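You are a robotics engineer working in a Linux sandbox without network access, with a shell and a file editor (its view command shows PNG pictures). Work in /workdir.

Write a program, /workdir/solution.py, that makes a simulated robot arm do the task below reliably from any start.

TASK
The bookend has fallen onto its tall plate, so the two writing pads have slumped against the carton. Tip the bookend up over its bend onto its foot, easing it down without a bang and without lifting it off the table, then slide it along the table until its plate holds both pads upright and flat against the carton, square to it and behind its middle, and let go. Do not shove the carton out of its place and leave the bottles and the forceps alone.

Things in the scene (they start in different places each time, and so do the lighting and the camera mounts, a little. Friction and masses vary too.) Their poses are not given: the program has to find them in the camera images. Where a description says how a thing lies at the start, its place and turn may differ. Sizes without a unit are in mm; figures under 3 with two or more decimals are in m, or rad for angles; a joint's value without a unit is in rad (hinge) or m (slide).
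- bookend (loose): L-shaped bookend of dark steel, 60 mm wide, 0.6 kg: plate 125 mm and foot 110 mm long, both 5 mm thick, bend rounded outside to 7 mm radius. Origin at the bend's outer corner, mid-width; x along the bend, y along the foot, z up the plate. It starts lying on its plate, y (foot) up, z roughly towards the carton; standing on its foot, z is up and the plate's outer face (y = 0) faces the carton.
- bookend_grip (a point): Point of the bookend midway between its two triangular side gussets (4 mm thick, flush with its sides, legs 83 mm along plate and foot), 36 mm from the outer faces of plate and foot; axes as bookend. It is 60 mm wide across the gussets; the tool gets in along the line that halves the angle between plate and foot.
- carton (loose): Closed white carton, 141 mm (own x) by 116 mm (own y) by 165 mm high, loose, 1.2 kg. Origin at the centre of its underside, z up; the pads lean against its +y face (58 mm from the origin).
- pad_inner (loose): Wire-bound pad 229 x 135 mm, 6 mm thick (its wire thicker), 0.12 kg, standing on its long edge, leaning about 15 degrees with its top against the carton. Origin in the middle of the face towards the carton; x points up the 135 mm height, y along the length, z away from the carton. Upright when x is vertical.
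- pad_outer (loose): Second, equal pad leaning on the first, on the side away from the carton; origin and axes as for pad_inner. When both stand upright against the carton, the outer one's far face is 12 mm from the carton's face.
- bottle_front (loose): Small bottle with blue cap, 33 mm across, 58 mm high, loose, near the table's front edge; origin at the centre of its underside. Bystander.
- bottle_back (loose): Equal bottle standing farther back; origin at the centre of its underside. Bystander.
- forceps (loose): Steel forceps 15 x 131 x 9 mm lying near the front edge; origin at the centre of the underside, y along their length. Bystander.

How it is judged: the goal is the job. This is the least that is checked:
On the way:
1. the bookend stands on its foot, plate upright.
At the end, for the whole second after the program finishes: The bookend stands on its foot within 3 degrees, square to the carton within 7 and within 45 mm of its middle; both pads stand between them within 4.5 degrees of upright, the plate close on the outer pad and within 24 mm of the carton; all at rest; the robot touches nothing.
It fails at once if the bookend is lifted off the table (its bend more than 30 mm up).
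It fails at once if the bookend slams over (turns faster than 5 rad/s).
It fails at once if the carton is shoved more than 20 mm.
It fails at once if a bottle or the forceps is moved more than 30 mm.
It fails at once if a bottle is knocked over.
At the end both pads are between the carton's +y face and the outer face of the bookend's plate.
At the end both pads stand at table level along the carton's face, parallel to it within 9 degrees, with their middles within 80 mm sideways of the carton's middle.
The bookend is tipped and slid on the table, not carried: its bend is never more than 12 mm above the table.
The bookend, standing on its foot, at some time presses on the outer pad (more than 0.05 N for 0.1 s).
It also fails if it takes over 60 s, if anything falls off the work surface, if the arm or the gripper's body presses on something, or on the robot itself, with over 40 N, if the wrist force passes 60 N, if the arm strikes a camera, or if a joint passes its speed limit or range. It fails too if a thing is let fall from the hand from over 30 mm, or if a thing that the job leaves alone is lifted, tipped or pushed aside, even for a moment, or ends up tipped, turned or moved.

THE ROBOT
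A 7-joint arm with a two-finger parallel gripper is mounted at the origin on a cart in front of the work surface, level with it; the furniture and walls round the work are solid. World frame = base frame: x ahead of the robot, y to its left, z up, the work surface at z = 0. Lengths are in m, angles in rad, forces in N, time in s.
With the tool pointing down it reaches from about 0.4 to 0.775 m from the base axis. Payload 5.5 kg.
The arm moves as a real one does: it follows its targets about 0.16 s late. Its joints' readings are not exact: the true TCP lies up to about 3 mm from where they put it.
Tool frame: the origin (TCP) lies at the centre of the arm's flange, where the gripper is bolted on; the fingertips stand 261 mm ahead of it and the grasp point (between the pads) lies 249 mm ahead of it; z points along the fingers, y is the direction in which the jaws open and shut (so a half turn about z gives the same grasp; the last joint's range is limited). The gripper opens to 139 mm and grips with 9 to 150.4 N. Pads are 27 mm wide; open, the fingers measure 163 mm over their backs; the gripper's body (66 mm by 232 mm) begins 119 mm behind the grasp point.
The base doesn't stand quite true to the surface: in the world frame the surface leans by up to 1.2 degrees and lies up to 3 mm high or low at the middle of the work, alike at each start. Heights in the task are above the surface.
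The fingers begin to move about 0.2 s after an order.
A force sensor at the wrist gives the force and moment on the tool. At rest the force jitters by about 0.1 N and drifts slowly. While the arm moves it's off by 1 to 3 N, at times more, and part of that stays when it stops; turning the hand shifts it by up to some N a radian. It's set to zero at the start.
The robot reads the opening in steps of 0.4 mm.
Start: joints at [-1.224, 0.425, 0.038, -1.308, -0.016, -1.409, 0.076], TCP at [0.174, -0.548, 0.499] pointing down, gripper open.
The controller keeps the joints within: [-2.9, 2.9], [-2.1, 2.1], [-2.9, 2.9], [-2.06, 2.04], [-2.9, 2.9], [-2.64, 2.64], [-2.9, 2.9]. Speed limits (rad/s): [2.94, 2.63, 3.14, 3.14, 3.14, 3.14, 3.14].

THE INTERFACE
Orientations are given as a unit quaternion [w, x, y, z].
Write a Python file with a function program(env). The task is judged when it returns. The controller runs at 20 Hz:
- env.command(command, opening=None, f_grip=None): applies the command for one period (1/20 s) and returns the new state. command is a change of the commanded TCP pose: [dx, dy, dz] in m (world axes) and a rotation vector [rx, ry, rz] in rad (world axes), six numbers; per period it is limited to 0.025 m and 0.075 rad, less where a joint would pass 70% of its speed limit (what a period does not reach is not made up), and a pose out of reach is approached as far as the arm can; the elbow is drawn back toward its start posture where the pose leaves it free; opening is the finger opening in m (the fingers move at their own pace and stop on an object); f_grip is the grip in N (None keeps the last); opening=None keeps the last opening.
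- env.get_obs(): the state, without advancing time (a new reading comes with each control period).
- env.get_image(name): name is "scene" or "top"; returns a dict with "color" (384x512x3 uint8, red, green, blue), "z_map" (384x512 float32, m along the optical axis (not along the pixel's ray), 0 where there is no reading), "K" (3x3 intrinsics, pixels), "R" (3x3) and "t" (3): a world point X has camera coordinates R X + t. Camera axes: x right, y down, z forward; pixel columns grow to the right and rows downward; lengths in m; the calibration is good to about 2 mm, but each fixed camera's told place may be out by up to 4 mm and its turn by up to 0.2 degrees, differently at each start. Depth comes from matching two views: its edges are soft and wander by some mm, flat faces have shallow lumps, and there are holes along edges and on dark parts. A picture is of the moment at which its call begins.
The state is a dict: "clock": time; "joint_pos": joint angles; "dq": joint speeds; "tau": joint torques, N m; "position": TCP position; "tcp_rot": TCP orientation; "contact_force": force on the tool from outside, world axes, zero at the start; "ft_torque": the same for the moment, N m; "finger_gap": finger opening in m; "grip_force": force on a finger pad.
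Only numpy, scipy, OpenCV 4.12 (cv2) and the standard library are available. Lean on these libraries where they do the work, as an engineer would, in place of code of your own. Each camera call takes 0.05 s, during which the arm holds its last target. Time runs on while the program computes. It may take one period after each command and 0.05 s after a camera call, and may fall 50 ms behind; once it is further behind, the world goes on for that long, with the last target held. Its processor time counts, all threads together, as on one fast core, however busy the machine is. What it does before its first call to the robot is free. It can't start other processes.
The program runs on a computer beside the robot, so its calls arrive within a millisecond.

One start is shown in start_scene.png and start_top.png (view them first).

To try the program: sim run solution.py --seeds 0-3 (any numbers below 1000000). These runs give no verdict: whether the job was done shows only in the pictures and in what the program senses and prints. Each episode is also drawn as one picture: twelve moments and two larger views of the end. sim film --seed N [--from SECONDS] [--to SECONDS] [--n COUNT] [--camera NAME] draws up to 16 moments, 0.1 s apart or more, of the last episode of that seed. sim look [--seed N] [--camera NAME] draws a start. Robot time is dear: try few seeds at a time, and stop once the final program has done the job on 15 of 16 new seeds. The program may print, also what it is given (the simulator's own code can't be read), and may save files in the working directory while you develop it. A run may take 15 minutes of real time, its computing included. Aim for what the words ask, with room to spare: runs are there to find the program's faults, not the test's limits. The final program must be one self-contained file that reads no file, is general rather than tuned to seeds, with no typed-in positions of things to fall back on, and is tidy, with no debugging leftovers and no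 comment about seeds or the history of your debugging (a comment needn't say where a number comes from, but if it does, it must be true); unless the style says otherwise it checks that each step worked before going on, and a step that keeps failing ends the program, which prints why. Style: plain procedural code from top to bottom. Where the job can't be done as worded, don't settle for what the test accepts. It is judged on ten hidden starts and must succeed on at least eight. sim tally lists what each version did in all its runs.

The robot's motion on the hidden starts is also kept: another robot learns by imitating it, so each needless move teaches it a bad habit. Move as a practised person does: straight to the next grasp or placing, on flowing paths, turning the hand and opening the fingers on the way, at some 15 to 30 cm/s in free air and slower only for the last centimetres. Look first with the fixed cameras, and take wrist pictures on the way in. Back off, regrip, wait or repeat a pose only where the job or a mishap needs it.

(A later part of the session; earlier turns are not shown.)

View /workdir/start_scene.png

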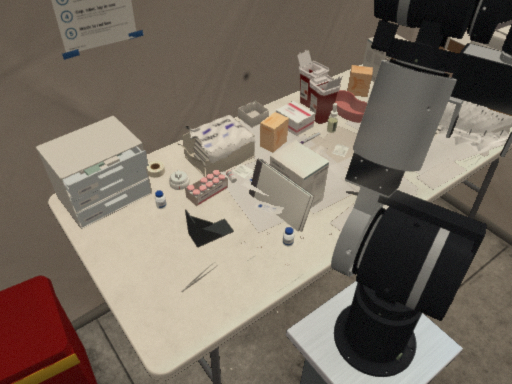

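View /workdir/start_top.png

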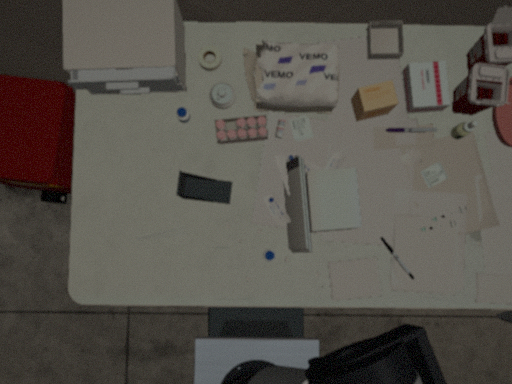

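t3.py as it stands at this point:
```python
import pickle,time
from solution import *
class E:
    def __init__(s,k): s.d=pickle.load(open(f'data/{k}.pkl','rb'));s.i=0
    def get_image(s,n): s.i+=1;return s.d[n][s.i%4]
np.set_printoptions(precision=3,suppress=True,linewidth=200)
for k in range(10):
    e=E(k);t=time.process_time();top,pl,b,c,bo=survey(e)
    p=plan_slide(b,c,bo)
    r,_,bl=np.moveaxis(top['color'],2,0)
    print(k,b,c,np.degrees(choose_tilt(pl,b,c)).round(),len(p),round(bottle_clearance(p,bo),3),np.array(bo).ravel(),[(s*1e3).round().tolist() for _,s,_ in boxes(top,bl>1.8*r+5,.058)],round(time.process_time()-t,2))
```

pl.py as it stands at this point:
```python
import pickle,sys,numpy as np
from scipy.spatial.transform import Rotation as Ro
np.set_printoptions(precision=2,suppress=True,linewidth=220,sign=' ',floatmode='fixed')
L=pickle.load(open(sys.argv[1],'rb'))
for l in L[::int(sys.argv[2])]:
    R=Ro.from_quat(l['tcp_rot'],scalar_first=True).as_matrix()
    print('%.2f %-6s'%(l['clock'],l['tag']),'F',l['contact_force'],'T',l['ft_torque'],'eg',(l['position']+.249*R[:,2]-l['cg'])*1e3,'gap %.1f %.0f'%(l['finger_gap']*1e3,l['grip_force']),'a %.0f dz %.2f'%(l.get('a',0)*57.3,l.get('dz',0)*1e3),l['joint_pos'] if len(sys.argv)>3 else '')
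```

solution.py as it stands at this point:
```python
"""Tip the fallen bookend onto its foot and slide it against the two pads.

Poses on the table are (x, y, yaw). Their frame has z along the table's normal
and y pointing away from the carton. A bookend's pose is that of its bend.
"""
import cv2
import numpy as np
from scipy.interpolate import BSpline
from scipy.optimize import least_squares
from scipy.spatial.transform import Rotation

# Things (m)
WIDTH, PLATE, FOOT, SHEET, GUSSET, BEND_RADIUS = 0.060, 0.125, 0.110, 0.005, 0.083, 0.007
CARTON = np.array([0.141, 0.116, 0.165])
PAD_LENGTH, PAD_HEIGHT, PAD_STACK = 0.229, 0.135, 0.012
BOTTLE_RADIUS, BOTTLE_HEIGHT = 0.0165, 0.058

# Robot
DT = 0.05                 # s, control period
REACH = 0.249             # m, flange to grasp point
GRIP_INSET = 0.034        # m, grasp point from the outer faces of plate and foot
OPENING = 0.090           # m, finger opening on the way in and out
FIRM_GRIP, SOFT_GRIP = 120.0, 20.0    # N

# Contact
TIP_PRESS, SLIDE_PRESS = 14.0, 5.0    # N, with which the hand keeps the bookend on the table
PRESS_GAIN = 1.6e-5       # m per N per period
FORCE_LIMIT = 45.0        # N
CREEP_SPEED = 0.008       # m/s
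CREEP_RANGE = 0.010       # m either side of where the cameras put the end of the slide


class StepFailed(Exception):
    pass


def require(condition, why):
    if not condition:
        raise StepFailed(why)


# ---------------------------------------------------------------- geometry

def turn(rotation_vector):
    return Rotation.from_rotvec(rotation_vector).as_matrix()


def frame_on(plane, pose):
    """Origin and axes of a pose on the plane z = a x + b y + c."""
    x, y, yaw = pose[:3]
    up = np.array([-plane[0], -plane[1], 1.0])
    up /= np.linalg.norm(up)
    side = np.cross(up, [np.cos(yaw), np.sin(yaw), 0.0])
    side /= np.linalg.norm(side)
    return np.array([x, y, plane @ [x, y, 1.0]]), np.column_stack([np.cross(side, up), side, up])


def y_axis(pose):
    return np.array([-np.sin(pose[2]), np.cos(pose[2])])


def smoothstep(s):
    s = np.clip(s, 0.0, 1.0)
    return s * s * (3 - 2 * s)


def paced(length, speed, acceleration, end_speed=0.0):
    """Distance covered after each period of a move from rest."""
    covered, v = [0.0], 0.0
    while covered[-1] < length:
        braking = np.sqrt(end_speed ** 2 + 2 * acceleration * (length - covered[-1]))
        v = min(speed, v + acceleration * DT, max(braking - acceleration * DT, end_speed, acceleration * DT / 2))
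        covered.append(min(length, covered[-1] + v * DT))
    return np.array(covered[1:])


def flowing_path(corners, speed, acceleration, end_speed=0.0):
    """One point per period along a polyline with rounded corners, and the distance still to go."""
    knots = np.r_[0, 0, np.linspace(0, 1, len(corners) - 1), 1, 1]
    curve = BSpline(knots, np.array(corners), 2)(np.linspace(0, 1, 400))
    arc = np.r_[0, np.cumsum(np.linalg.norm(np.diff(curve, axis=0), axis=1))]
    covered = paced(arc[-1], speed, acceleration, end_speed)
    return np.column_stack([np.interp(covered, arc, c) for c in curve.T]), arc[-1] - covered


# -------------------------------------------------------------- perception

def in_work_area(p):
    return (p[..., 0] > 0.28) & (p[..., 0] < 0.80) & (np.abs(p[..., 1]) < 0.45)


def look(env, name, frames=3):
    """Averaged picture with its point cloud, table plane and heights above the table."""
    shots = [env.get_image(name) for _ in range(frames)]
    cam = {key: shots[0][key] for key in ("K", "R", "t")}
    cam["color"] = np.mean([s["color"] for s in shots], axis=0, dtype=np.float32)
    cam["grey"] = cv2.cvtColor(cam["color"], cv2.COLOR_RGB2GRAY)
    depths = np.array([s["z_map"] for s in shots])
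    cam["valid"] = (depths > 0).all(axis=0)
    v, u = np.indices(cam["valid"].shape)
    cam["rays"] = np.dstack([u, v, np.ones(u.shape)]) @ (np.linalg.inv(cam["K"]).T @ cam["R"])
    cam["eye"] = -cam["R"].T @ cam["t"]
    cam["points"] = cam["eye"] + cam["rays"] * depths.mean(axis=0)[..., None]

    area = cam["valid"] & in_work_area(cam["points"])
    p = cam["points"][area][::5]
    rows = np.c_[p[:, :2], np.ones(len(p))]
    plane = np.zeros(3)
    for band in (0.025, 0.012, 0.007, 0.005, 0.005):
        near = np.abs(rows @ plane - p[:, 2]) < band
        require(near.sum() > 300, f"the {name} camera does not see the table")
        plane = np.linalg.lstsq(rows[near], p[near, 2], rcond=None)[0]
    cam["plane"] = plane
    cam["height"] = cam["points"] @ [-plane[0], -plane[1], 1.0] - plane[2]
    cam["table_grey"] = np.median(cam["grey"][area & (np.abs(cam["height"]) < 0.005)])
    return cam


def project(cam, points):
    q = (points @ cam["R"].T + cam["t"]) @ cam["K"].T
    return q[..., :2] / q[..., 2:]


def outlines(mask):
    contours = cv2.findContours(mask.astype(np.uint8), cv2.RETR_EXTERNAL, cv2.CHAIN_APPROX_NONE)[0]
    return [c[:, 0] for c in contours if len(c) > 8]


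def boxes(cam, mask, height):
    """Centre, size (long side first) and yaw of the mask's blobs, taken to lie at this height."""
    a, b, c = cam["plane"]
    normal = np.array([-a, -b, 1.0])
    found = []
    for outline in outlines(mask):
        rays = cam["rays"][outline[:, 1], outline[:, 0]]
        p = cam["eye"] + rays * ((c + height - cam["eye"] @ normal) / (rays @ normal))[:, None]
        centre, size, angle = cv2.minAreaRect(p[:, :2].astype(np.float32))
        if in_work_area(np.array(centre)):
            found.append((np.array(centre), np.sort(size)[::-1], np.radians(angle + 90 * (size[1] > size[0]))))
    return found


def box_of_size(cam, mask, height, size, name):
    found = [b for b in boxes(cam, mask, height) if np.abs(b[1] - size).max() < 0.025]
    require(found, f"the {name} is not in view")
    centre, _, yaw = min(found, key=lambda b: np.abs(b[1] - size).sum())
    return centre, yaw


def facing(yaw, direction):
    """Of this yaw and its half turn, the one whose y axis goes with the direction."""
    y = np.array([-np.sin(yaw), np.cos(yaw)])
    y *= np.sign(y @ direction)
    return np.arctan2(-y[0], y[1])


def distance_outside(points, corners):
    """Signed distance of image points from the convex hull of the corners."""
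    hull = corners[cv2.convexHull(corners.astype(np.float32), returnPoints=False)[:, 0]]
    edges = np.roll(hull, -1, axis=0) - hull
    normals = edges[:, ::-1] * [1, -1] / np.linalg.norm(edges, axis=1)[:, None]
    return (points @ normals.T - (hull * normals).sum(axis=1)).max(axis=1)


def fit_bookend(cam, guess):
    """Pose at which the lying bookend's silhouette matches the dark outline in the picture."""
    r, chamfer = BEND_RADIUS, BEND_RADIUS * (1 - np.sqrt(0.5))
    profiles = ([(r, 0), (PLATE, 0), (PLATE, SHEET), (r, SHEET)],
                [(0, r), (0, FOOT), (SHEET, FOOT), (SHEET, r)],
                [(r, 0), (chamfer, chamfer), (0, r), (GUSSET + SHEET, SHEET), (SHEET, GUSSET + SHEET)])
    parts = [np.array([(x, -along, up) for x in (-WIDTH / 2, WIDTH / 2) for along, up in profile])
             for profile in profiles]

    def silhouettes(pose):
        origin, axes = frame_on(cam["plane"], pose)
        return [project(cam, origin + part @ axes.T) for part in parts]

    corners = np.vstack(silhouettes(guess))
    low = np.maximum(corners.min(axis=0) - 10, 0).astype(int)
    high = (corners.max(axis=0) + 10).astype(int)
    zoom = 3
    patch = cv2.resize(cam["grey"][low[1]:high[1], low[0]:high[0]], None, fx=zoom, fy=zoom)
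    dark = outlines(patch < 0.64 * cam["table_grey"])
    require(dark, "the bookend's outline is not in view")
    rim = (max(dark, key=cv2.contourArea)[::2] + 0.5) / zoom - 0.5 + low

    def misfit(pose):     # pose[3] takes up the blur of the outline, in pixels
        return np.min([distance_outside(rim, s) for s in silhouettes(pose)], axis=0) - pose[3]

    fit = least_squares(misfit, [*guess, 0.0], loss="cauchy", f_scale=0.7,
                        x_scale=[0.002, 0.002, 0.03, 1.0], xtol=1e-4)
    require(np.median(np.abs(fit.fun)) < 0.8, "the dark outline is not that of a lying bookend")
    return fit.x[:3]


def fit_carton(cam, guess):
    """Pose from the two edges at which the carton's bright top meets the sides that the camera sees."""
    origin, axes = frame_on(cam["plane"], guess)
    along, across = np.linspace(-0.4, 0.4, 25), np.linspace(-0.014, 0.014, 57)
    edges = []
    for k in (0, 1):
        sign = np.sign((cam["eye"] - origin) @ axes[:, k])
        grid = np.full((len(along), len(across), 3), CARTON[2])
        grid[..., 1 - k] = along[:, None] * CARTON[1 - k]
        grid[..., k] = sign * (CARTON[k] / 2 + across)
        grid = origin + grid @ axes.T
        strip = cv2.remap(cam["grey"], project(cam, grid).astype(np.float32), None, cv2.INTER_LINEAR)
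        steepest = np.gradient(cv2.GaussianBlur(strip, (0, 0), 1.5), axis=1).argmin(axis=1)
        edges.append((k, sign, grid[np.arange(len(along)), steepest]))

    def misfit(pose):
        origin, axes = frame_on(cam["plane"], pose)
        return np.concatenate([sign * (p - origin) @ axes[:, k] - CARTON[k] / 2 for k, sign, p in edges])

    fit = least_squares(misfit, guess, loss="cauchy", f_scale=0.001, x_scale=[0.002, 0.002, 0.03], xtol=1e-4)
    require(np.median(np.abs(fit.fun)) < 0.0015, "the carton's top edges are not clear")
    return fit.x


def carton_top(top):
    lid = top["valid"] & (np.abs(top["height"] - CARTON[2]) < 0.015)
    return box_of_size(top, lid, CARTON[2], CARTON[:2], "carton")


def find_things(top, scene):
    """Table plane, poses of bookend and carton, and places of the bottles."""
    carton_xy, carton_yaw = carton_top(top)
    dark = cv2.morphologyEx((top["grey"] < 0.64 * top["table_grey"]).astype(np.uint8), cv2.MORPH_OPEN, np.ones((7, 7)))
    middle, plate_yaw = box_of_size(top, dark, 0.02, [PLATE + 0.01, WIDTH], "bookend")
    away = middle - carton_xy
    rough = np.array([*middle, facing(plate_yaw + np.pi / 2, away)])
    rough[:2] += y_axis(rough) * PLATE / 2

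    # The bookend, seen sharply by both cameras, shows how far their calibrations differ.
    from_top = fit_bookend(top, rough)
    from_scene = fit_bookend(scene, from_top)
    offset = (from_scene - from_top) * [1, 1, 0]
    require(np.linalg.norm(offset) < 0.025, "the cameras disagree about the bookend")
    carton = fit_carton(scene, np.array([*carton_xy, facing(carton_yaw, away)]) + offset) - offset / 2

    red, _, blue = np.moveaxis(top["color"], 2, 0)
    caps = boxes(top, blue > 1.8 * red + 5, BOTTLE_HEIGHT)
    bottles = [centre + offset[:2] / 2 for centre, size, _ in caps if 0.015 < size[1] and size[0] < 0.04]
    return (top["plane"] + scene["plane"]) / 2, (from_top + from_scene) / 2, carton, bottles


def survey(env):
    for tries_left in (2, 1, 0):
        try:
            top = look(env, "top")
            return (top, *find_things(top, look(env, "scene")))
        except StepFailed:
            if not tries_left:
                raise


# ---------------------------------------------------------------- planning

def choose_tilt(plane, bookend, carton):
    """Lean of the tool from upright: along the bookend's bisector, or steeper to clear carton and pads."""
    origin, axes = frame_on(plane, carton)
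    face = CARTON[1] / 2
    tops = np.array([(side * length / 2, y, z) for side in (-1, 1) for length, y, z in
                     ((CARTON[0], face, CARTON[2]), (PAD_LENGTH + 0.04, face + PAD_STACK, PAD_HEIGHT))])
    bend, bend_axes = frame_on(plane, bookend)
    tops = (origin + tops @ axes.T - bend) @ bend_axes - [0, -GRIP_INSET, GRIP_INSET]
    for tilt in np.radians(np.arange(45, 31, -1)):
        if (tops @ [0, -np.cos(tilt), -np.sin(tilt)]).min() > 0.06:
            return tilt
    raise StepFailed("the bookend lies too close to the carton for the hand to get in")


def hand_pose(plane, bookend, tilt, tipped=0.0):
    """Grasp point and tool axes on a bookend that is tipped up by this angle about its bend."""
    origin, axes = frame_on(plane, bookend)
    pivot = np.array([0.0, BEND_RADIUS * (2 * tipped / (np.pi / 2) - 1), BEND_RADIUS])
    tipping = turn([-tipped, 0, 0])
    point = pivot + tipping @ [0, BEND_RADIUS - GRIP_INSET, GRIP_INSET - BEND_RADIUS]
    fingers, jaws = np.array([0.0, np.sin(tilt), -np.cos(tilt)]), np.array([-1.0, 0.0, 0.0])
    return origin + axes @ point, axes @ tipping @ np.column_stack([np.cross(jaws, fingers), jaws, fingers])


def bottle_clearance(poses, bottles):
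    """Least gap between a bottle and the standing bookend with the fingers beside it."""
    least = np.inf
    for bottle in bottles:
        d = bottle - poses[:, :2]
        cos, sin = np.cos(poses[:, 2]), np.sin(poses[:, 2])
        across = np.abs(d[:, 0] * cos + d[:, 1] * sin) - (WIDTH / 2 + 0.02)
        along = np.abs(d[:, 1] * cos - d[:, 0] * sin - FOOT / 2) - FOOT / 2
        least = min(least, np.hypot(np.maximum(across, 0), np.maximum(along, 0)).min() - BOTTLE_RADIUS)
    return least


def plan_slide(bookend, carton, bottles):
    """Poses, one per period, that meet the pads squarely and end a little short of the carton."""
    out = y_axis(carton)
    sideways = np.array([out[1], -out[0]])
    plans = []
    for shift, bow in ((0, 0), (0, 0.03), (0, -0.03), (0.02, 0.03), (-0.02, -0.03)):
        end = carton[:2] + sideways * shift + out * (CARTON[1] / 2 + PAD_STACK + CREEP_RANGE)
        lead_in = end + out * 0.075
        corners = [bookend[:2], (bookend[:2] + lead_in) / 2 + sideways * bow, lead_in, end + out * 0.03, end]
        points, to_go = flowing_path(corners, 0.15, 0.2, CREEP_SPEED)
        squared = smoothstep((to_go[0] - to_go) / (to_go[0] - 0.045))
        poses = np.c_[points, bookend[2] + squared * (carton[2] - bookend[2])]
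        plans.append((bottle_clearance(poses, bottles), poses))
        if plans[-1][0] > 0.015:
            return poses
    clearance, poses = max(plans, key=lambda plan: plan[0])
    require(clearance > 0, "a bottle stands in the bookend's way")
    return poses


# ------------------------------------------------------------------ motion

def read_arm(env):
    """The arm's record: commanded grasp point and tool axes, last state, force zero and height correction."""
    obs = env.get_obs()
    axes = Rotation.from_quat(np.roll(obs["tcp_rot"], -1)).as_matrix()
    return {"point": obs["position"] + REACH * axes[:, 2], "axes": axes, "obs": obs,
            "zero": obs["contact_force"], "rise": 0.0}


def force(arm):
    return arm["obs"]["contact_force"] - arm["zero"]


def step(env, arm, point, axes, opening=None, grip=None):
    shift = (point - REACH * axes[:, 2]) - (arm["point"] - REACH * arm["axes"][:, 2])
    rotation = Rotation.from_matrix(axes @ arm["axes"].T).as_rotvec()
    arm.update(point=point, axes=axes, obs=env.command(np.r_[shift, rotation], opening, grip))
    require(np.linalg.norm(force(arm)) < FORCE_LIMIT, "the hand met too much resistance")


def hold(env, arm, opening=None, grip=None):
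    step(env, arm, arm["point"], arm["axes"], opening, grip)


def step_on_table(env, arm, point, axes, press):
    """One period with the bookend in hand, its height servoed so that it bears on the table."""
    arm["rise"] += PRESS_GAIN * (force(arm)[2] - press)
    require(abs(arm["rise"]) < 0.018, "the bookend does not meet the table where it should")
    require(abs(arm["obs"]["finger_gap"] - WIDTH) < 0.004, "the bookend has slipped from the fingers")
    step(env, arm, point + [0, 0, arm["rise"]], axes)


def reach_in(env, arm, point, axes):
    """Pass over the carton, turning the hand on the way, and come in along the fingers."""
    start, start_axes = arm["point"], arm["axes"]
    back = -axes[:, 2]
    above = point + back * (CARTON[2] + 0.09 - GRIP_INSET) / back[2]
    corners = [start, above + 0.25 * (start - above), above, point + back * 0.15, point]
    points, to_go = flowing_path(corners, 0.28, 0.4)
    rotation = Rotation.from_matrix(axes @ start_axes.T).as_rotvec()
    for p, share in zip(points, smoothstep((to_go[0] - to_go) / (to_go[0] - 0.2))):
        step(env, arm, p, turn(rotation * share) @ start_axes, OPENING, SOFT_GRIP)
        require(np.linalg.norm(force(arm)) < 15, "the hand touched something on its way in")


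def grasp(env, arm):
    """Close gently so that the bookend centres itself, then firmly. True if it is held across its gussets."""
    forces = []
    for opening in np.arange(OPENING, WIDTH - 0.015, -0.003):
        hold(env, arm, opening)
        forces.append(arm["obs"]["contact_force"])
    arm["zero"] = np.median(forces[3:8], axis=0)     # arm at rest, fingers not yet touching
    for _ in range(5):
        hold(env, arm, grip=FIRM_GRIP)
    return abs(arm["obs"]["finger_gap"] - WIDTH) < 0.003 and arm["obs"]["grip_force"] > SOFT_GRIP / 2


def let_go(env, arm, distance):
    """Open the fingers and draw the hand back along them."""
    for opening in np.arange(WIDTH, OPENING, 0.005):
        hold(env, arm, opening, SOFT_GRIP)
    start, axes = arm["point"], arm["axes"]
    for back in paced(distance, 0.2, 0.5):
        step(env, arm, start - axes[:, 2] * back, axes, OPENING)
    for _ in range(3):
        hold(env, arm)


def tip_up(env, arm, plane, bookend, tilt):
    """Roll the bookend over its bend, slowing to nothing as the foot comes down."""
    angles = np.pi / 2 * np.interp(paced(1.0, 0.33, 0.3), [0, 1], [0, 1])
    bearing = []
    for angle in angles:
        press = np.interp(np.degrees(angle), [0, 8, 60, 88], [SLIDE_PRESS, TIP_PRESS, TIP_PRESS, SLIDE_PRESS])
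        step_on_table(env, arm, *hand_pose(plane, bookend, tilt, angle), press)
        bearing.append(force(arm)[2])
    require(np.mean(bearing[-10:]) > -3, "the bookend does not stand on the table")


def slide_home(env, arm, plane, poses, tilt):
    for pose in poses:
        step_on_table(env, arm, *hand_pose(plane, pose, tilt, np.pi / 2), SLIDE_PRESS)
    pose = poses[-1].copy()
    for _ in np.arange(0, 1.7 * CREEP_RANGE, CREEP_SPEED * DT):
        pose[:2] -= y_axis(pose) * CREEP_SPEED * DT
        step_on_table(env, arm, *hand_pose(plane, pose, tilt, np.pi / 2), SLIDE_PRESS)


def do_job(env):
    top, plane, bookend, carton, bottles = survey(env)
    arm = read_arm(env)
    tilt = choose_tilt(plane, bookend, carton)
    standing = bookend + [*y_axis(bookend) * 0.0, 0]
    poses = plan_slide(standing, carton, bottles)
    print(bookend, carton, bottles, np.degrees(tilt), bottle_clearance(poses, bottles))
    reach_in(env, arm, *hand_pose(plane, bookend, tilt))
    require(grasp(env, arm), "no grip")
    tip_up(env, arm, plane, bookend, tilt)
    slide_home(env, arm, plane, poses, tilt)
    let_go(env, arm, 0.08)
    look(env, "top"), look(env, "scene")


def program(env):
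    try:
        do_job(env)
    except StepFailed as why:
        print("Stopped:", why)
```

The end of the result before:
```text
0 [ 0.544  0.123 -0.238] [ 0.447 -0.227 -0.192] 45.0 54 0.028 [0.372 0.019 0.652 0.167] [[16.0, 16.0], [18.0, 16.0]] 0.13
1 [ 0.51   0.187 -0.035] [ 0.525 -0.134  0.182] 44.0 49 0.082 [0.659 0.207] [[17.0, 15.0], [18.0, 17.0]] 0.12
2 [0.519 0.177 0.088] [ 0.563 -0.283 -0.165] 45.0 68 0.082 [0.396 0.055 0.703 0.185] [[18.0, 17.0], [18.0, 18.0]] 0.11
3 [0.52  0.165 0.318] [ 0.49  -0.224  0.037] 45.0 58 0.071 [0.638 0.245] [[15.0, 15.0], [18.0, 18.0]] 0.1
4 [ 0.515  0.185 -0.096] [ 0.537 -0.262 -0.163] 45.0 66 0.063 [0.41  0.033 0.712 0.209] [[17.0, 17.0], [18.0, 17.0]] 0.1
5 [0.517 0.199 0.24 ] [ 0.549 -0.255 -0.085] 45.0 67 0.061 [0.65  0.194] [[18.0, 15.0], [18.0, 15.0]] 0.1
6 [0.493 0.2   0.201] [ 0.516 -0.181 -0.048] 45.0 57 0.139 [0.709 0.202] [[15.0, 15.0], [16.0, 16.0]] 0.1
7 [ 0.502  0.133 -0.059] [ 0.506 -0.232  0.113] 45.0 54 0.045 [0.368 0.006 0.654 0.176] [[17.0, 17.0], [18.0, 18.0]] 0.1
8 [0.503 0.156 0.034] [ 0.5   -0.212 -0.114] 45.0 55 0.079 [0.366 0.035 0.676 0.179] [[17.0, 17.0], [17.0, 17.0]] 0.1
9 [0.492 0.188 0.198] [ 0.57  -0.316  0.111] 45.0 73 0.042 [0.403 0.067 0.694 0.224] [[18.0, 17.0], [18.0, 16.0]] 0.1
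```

```bash
cd /workdir; sed -i 's/blue > 1.8 \* red + 5/blue > 1.6 * red + 5/; s/if 0.015 < size\[1\]/if 0.012 < size[1]/' solution.py; sed -i 's/1.8\*r/1.6*r/' t3.py; OMP_NUM_THREADS=1 python3 t3.py; cat solution.py wrap.txt > dev.py; sim run dev.py --seeds 1-2
```

```text
0 [ 0.544  0.123 -0.238] [ 0.447 -0.227 -0.192] 45.0 54 0.029 [0.372 0.019 0.653 0.166] [[17.0, 15.0], [20.0, 18.0]] 0.11
1 [ 0.51   0.187 -0.035] [ 0.525 -0.134  0.182] 44.0 49 0.019 [0.409 0.023 0.659 0.207] [[17.0, 15.0], [18.0, 17.0]] 0.1
2 [0.519 0.177 0.088] [ 0.563 -0.283 -0.165] 45.0 68 0.081 [0.396 0.055 0.703 0.185] [[18.0, 18.0], [18.0, 18.0]] 0.1
3 [0.52  0.165 0.318] [ 0.49  -0.224  0.037] 45.0 58 0.038 [ 0.378 -0.005  0.638  0.245] [[17.0, 15.0], [18.0, 18.0]] 0.08
4 [ 0.515  0.185 -0.096] [ 0.537 -0.262 -0.163] 45.0 66 0.063 [0.41  0.033 0.712 0.209] [[17.0, 17.0], [18.0, 17.0]] 0.09
5 [0.517 0.199 0.24 ] [ 0.549 -0.255 -0.085] 45.0 67 0.061 [ 0.401 -0.015  0.65   0.193] [[18.0, 17.0], [20.0, 18.0]] 0.09
6 [0.493 0.2   0.201] [ 0.516 -0.181 -0.048] 45.0 57 0.098 [ 0.356 -0.009  0.709  0.202] [[18.0, 16.0], [18.0, 15.0]] 0.08
7 [ 0.502  0.133 -0.059] [ 0.506 -0.232  0.113] 45.0 54 0.045 [0.368 0.006 0.654 0.176] [[17.0, 17.0], [18.0, 18.0]] 0.08
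8 [0.503 0.156 0.034] [ 0.5   -0.212 -0.114] 45.0 55 0.079 [0.366 0.036 0.676 0.179] [[20.0, 17.0], [17.0, 17.0]] 0.08
9 [0.492 0.188 0.198] [ 0.57  -0.316  0.111] 45.0 73 0.042 [0.403 0.067 0.694 0.224] [[17.0, 17.0], [18.0, 16.0]] 0.09
seed 1: ran (17.05 s)
  peaks (forces smoothed over 0.04 s; joint_speed as a share of its limit): {'wrist_N': 16.3, 'joint_speed': 0.28}
  printed:
    [ 0.5101408   0.18716548 -0.03594869] [ 0.52471005 -0.13380063  0.18037962] [array([0.40847445, 0.02262153]), array([0.6589295 , 0.20685908])] 44.0 0.019787144648064206
    LOG logs/r35942.pkl
seed 2: ran (18.05 s)
  peaks (forces smoothed over 0.04 s; joint_speed as a share of its limit): {'wrist_N': 14.94, 'joint_speed': 0.25}
  printed:
    [0.5186293  0.1774609  0.08869378] [ 0.56327289 -0.28323972 -0.16448537] [array([0.39613653, 0.05506488]), array([0.70265344, 0.18465076])] 45.0 0.08101128956990954
    LOG logs/r62039.pkl
seed 1 drawn, picture: /workdir/pics/film_13_1.png
seed 2 drawn, picture: /workdir/pics/film_13_2.png
2 run
```

```bash
cd /workdir; cat > pl.py <<'E'
import pickle,sys,numpy as np,cv2
from scipy.spatial.transform import Rotation as Ro
def plot(f):
    L,ims=pickle.load(open(f,'rb'))
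    L=[l for l in L if l['tag']!='reach_in']
    t=np.array([l['clock'] for l in L]);t-=t[0]
    F=np.array([l['contact_force']-l['zero'] for l in L])
    R=Ro.from_quat([l['tcp_rot'] for l in L],scalar_first=True).as_matrix()
    g=np.array([l['position'] for l in L])+.249*R[:,:,2]
    out=L[-1]['cR'][:,2]*[-1,-1,0];out/=np.linalg.norm(out)
    piv=(g+R[:,:,2]*.027*2**.5)@[-.0168,.011,1];piv-=piv[15]
    W,H=1900,420;im=np.full((H,W,3),255,'u1')
    X=(t/14*W).astype(int);Y=lambda v:(H*.66-np.clip(v,-20,40)*9).astype(int)
    for v in range(-15,31,5): cv2.line(im,(0,int(Y(np.array(v)))),(W,int(Y(np.array(v)))),(150,)*3 if v==0 else (225,)*3)
    for s in range(14): cv2.line(im,(s*W//14,0),(s*W//14,H),(225,)*3)
    for v,c in((F[:,2],(255,0,0)),(F@out,(0,0,255)),(np.array([l['dz'] for l in L])*1e3,(0,160,0)),(piv*3e3,(200,0,200)),((g-g[-20])@out*1e3*0-15+np.array([l['dq'][1] for l in L])*20,(0,150,200))):
        cv2.polylines(im,[np.c_[X,Y(v)]],False,c,1,cv2.LINE_AA)
    for i in range(1,len(L)):
        if L[i]['tag']!=L[i-1]['tag']: cv2.line(im,(X[i],0),(X[i],H),(0,0,0));cv2.putText(im,L[i]['tag'],(X[i]+3,12),0,.5,(0,0,0))
    cv2.putText(im,f,(5,30),0,.5,(0,0,0))
    return im
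cv2.imwrite('a.png',np.vstack([plot(f) for f in sys.argv[1:]]))
E
python3 pl.py logs/r35942.pkl logs/r62039.pkl
```

View /workdir/a.png

View /workdir/pics/film_13_1.png

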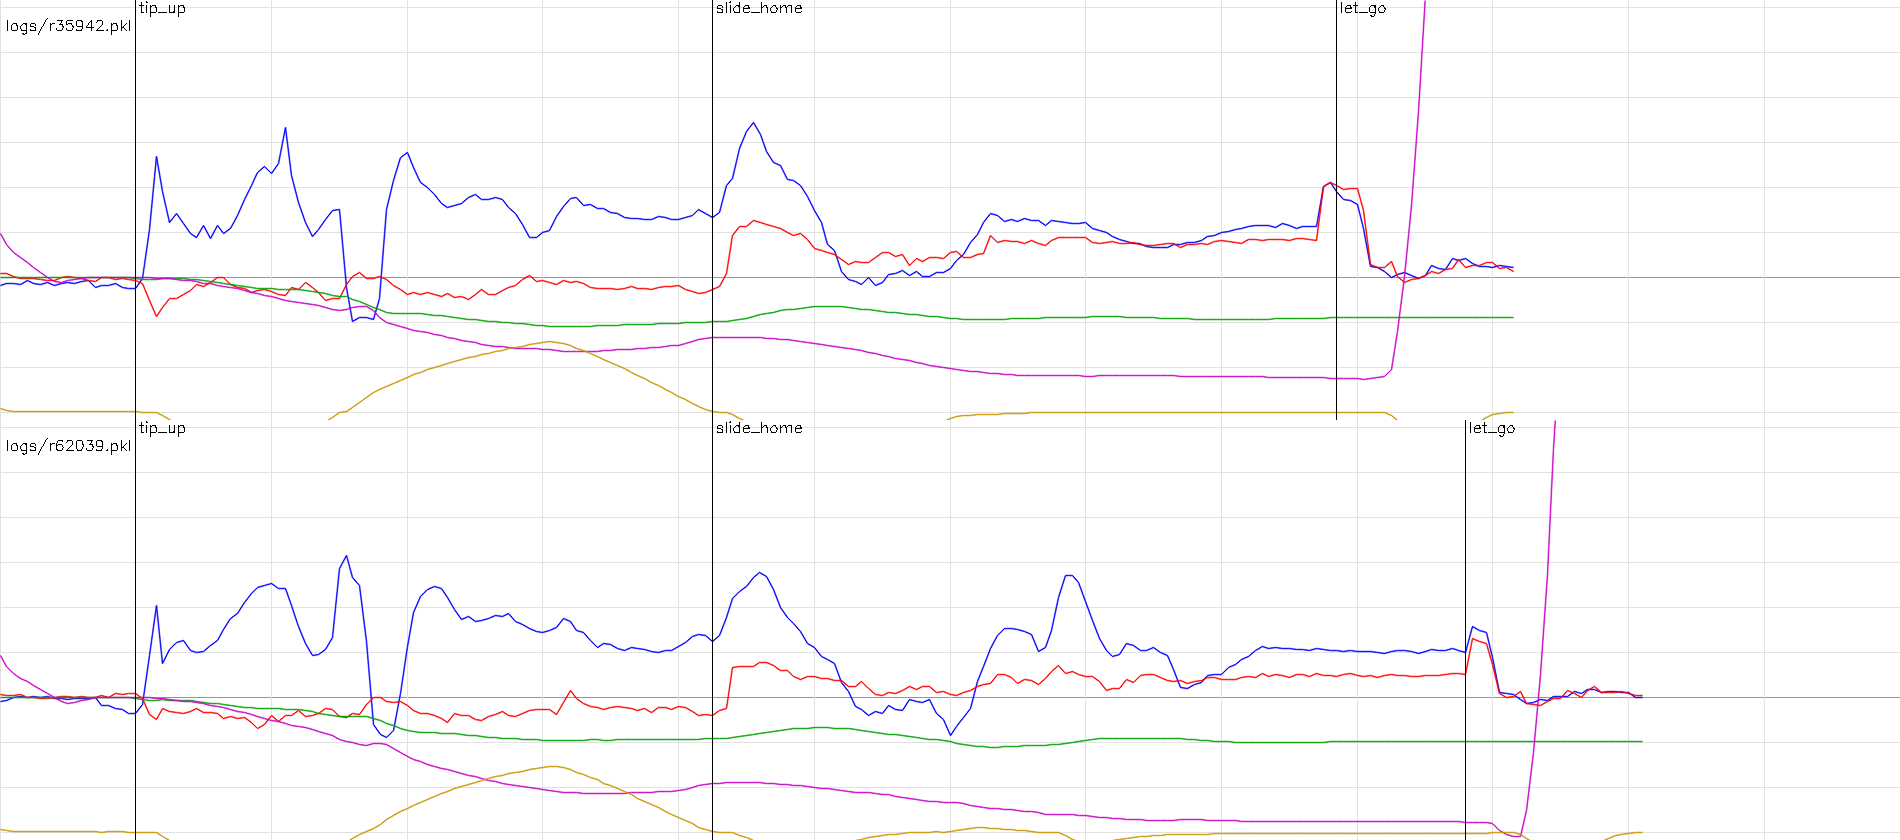

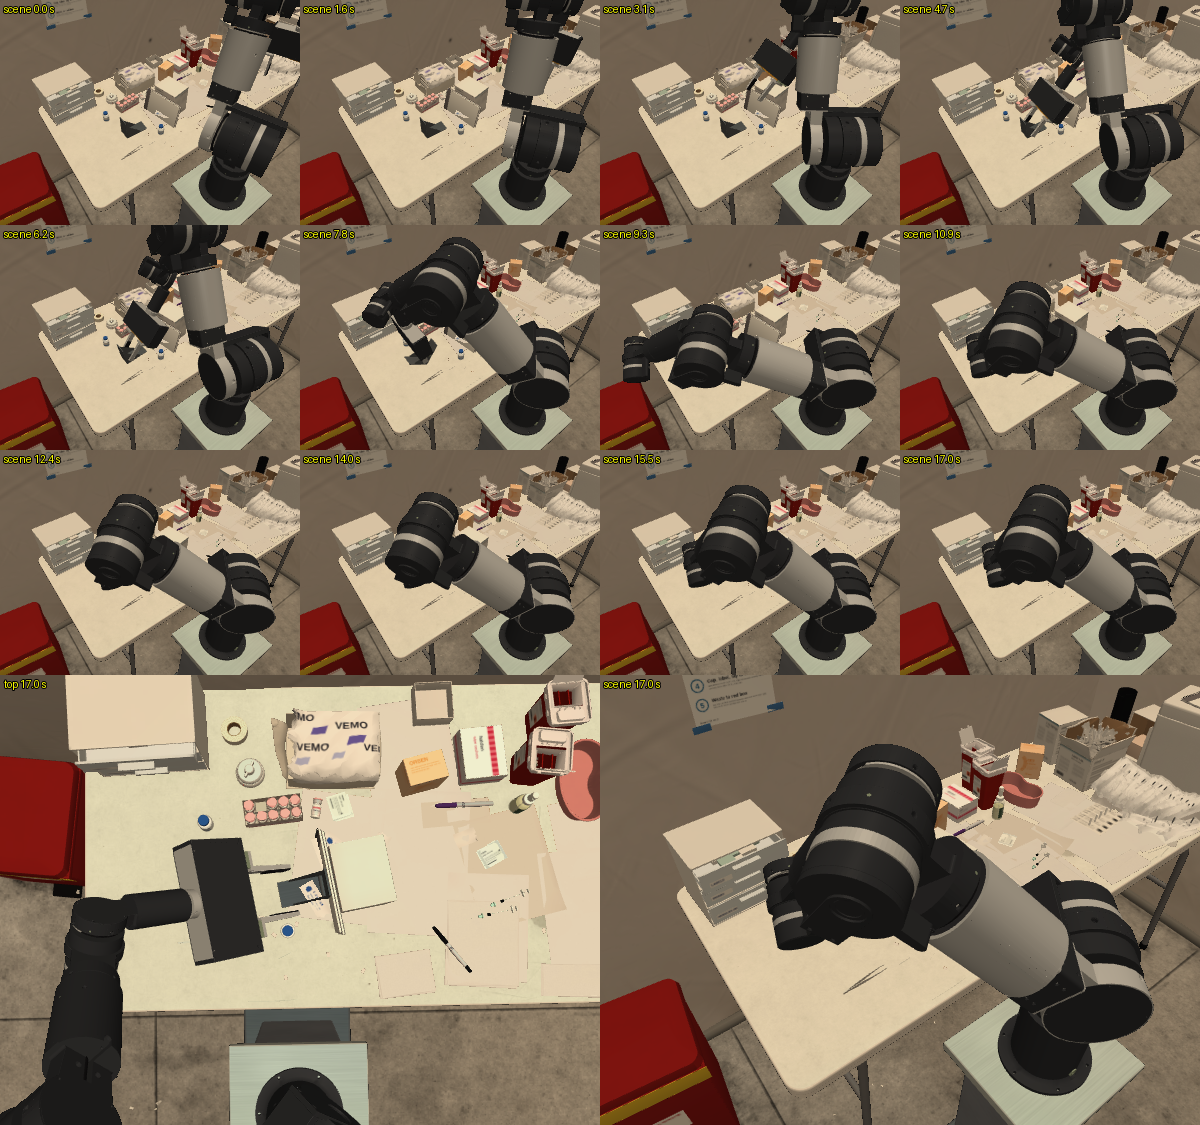

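```bash
cd /workdir; cat > an.py <<'E'
import pickle,sys,numpy as np,cv2
from solution import *
np.set_printoptions(precision=2,suppress=True,linewidth=200)
class E:
    def __init__(s,ims): s.ims=list(ims)
    def get_image(s,n):
        i=[k for k,(m,_) in enumerate(s.ims) if m==n][0];return s.ims.pop(i)[1]
tiles=[]
for f in sys.argv[1:]:
    L,ims=pickle.load(open(f,'rb'));e=E(ims)
    top,pl,b,c,bo=survey(e);O,A=frame_on(pl,c)
    Rs=lambda l:Rotation.from_quat(l['tcp_rot'],scalar_first=True).as_matrix()
    i0=[i for i,l in enumerate(L) if l['tag']=='tip_up'][0]
    # tool gravity moment: fit on free frames
    free=L[10:i0-20]+L[-8:]
    M=np.vstack([np.c_[np.cross(Rs(l)[:,2],[0,0,-1.]),np.eye(3)] for l in free]);y=np.concatenate([l['ft_torque'] for l in free]);k=np.linalg.lstsq(M,y,rcond=None)[0];print(f,k,np.std(M@k-y))
    for l in L[i0::5]:
        R=Rs(l);F=l['contact_force']-l['zero'];T=l['ft_torque']-k[0]*np.cross(R[:,2],[0,0,-1.])-k[1:]
        Tg=T-np.cross(.249*R[:,2],F);x=-R[:,1];yy=np.cross([0,0,1],x)
        g=l['position']+.249*R[:,2]
        print(l['tag'],'tilt %.1f Fz %.1f Fy %.1f Mx %.2f cop %.0f  y %.1f'%(np.degrees(np.arctan2(-R[:,2]@yy,-R[2,2])),F[2],F@yy,Tg@x,1e3*(Tg@x-(F@yy)*.036)/(F[2]+5.9),((g-O)@A[:,1]-.058-.034)*1e3))
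    end=look(e,'top')
    gy,gx=np.meshgrid(np.arange(.2,-.08,-.0005),np.arange(.14,-.14,-.0005))
    for cam in(top,end):
        o,a=frame_on(cam['plane'],c);P=o+np.dstack([gx,gy,0*gx+.135])@a.T
        uv=project(cam,P).astype('f4')
        tiles.append(np.vstack([np.clip(cv2.remap(cam['color'],uv,None,cv2.INTER_CUBIC)*1.8,0,255).astype('u1')[...,::-1],cv2.applyColorMap(np.clip(cv2.remap((cam['height']*cam['valid']).astype('f4'),uv,None,0)/.18*255,0,255).astype('u1'),cv2.COLORMAP_TURBO)]))
cv2.imwrite('a.png',np.hstack(tiles))
E
python3 an.py logs/r35942.pkl logs/r62039.pkl
```

View /workdir/a.png

```text
logs/r35942.pkl [ 2.33  0.01  0.   -0.02] 0.025125148355694068
tip_up tilt -43.5 Fz -1.2 Fy -0.2 Mx -0.05 cop -8  y 192.7
tip_up tilt -43.2 Fz 6.0 Fy -2.5 Mx 0.19 cop 23  y 194.0
tip_up tilt -41.2 Fz 5.8 Fy -1.2 Mx 0.36 cop 34  y 195.2
tip_up tilt -37.4 Fz 6.9 Fy -1.3 Mx 0.31 cop 28  y 197.5
tip_up tilt -32.0 Fz 11.5 Fy -2.0 Mx 0.43 cop 29  y 200.9
tip_up tilt -25.0 Fz 6.1 Fy 0.0 Mx 0.00 cop 0  y 205.6
tip_up tilt -17.5 Fz 7.5 Fy -2.1 Mx -0.01 cop 5  y 211.1
tip_up tilt -10.2 Fz -4.7 Fy -0.0 Mx -0.01 cop -9  y 217.6
tip_up tilt -2.7 Fz 13.8 Fy -3.1 Mx -0.03 cop 4  y 223.3
tip_up tilt 4.7 Fz 8.2 Fy -2.5 Mx -0.13 cop -3  y 229.1
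tip_up tilt 12.1 Fz 9.2 Fy -2.3 Mx -0.21 cop -9  y 234.9
tip_up tilt 19.6 Fz 7.8 Fy -1.4 Mx -0.50 cop -33  y 240.4
tip_up tilt 27.0 Fz 4.9 Fy -0.6 Mx -0.26 cop -22  y 245.5
tip_up tilt 34.1 Fz 8.9 Fy -0.9 Mx -0.52 cop -33  y 250.0
tip_up tilt 39.6 Fz 7.1 Fy -1.4 Mx -0.44 cop -29  y 253.6
tip_up tilt 43.5 Fz 6.4 Fy -1.2 Mx -0.43 cop -31  y 256.2
tip_up tilt 45.8 Fz 6.4 Fy -0.9 Mx -0.41 cop -31  y 257.6
slide_home tilt 46.5 Fz 6.6 Fy -1.3 Mx 0.33 cop 30  y 258.8
slide_home tilt 46.7 Fz 16.2 Fy 5.9 Mx 0.70 cop 22  y 256.6
slide_home tilt 46.6 Fz 12.5 Fy 5.8 Mx 0.51 cop 16  y 243.1
slide_home tilt 46.6 Fz 7.4 Fy 3.6 Mx 0.58 cop 34  y 216.0
slide_home tilt 46.6 Fz -0.2 Fy 1.4 Mx 0.42 cop 65  y 181.1
slide_home tilt 46.6 Fz -0.6 Fy 2.7 Mx 0.18 cop 15  y 145.2
slide_home tilt 46.6 Fz 0.7 Fy 2.0 Mx 0.50 cop 64  y 109.0
slide_home tilt 46.7 Fz 0.9 Fy 2.7 Mx 0.33 cop 34  y 73.8
slide_home tilt 46.7 Fz 6.1 Fy 2.6 Mx 0.64 cop 46  y 43.7
slide_home tilt 46.7 Fz 6.1 Fy 4.0 Mx 0.48 cop 28  y 27.5
slide_home tilt 46.7 Fz 6.3 Fy 4.1 Mx 0.48 cop 27  y 22.1
slide_home tilt 46.7 Fz 6.0 Fy 4.4 Mx 0.44 cop 23  y 20.5
slide_home tilt 46.7 Fz 4.2 Fy 3.7 Mx 0.47 cop 33  y 18.3
slide_home tilt 46.7 Fz 3.3 Fy 3.6 Mx 0.45 cop 35  y 16.2
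slide_home tilt 46.7 Fz 3.8 Fy 3.6 Mx 0.47 cop 35  y 14.1
slide_home tilt 46.7 Fz 4.9 Fy 4.1 Mx 0.43 cop 26  y 12.1
slide_home tilt 46.7 Fz 5.7 Fy 4.2 Mx 0.43 cop 24  y 10.1
slide_home tilt 46.7 Fz 5.7 Fy 4.1 Mx 0.41 cop 23  y 8.1
slide_home tilt 46.7 Fz 10.1 Fy 10.1 Mx 0.39 cop 2  y 6.2
let_go tilt 46.7 Fz 8.1 Fy 9.8 Mx -0.04 cop -28  y 5.3
let_go tilt 46.7 Fz -0.1 Fy 1.7 Mx -0.17 cop -40  y 4.3
let_go tilt 46.8 Fz 0.2 Fy 0.2 Mx 0.04 cop 6  y 17.3
let_go tilt 46.6 Fz 1.8 Fy 1.9 Mx 0.01 cop -7  y 47.1
let_go tilt 46.6 Fz 1.1 Fy 1.7 Mx -0.06 cop -18  y 60.4
logs/r62039.pkl [ 2.33  0.01  0.   -0.02] 0.027751586624030718
tip_up tilt -44.3 Fz -1.8 Fy 0.4 Mx -0.04 cop -13  y 321.9
tip_up tilt -44.1 Fz 5.3 Fy -1.5 Mx 0.25 cop 27  y 322.9
tip_up tilt -42.1 Fz 5.1 Fy -1.6 Mx 0.40 cop 41  y 324.2
tip_up tilt -38.3 Fz 9.3 Fy -2.1 Mx 0.42 cop 33  y 326.5
tip_up tilt -32.9 Fz 12.6 Fy -1.7 Mx 0.30 cop 20  y 329.9
tip_up tilt -25.9 Fz 6.0 Fy -2.0 Mx 0.34 cop 35  y 334.6
tip_up tilt -18.4 Fz 14.4 Fy -2.6 Mx 0.20 cop 14  y 340.1
tip_up tilt -11.0 Fz -3.0 Fy -0.1 Mx -0.01 cop -3  y 345.6
tip_up tilt -3.6 Fz 5.6 Fy -0.4 Mx -0.06 cop -4  y 352.0
tip_up tilt 3.8 Fz 12.1 Fy -1.8 Mx -0.10 cop -2  y 357.6
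tip_up tilt 11.3 Fz 8.5 Fy -2.2 Mx -0.14 cop -4  y 363.3
tip_up tilt 18.7 Fz 9.3 Fy -2.1 Mx -0.16 cop -6  y 368.8
tip_up tilt 26.2 Fz 7.2 Fy -1.4 Mx -0.35 cop -23  y 374.3
tip_up tilt 33.2 Fz 7.4 Fy 0.1 Mx -0.36 cop -28  y 378.8
tip_up tilt 38.8 Fz 5.8 Fy -1.1 Mx -0.36 cop -28  y 382.1
tip_up tilt 42.7 Fz 5.4 Fy -1.2 Mx -0.39 cop -30  y 384.5
tip_up tilt 44.9 Fz 5.6 Fy -1.1 Mx -0.38 cop -30  y 385.8
slide_home tilt 45.7 Fz 6.2 Fy -2.0 Mx 0.43 cop 42  y 386.7
slide_home tilt 45.9 Fz 12.3 Fy 3.6 Mx 0.58 cop 25  y 384.8
slide_home tilt 45.8 Fz 9.9 Fy 3.2 Mx 0.49 cop 24  y 371.9
slide_home tilt 45.7 Fz 5.5 Fy 2.5 Mx 0.42 cop 29  y 346.9
slide_home tilt 45.7 Fz 0.6 Fy 1.4 Mx 0.37 cop 49  y 312.7
slide_home tilt 45.6 Fz -1.8 Fy 0.3 Mx 0.38 cop 90  y 277.2
slide_home tilt 45.6 Fz -0.5 Fy 1.1 Mx 0.36 cop 60  y 242.5
slide_home tilt 45.5 Fz -4.2 Fy 0.3 Mx 0.12 cop 65  y 208.3
slide_home tilt 45.5 Fz 3.5 Fy 1.4 Mx 0.42 cop 39  y 173.0
slide_home tilt 45.5 Fz 7.5 Fy 1.5 Mx 0.64 cop 43  y 137.9
slide_home tilt 45.5 Fz 7.4 Fy 2.9 Mx 0.25 cop 11  y 102.9
slide_home tilt 45.6 Fz 10.6 Fy 2.3 Mx 0.65 cop 35  y 66.2
slide_home tilt 45.5 Fz 4.7 Fy 1.0 Mx 0.53 cop 46  y 40.4
slide_home tilt 45.5 Fz 5.6 Fy 2.5 Mx 0.47 cop 34  y 25.9
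slide_home tilt 45.5 Fz 1.0 Fy 1.6 Mx 0.44 cop 56  y 21.0
slide_home tilt 45.4 Fz 2.5 Fy 2.0 Mx 0.33 cop 31  y 19.6
slide_home tilt 45.4 Fz 5.2 Fy 2.2 Mx 0.40 cop 29  y 17.5
slide_home tilt 45.4 Fz 5.4 Fy 2.2 Mx 0.38 cop 27  y 15.5
slide_home tilt 45.4 Fz 5.3 Fy 2.4 Mx 0.35 cop 24  y 13.5
slide_home tilt 45.4 Fz 5.1 Fy 2.4 Mx 0.34 cop 23  y 11.5
slide_home tilt 45.4 Fz 5.1 Fy 2.5 Mx 0.32 cop 21  y 9.5
slide_home tilt 45.4 Fz 5.1 Fy 2.4 Mx 0.29 cop 19  y 7.5
slide_home tilt 45.4 Fz 5.2 Fy 2.6 Mx 0.30 cop 18  y 5.5
let_go tilt 45.4 Fz 4.5 Fy 3.6 Mx -0.01 cop -14  y 4.8
let_go tilt 45.4 Fz -0.7 Fy -0.7 Mx 0.04 cop 12  y 5.1
let_go tilt 45.5 Fz 0.1 Fy -0.2 Mx 0.07 cop 12  y 23.0
let_go tilt 45.3 Fz 0.9 Fy 1.2 Mx -0.04 cop -12  y 51.0
let_go tilt 45.4 Fz 0.5 Fy 0.5 Mx 0.03 cop 2  y 60.0
```

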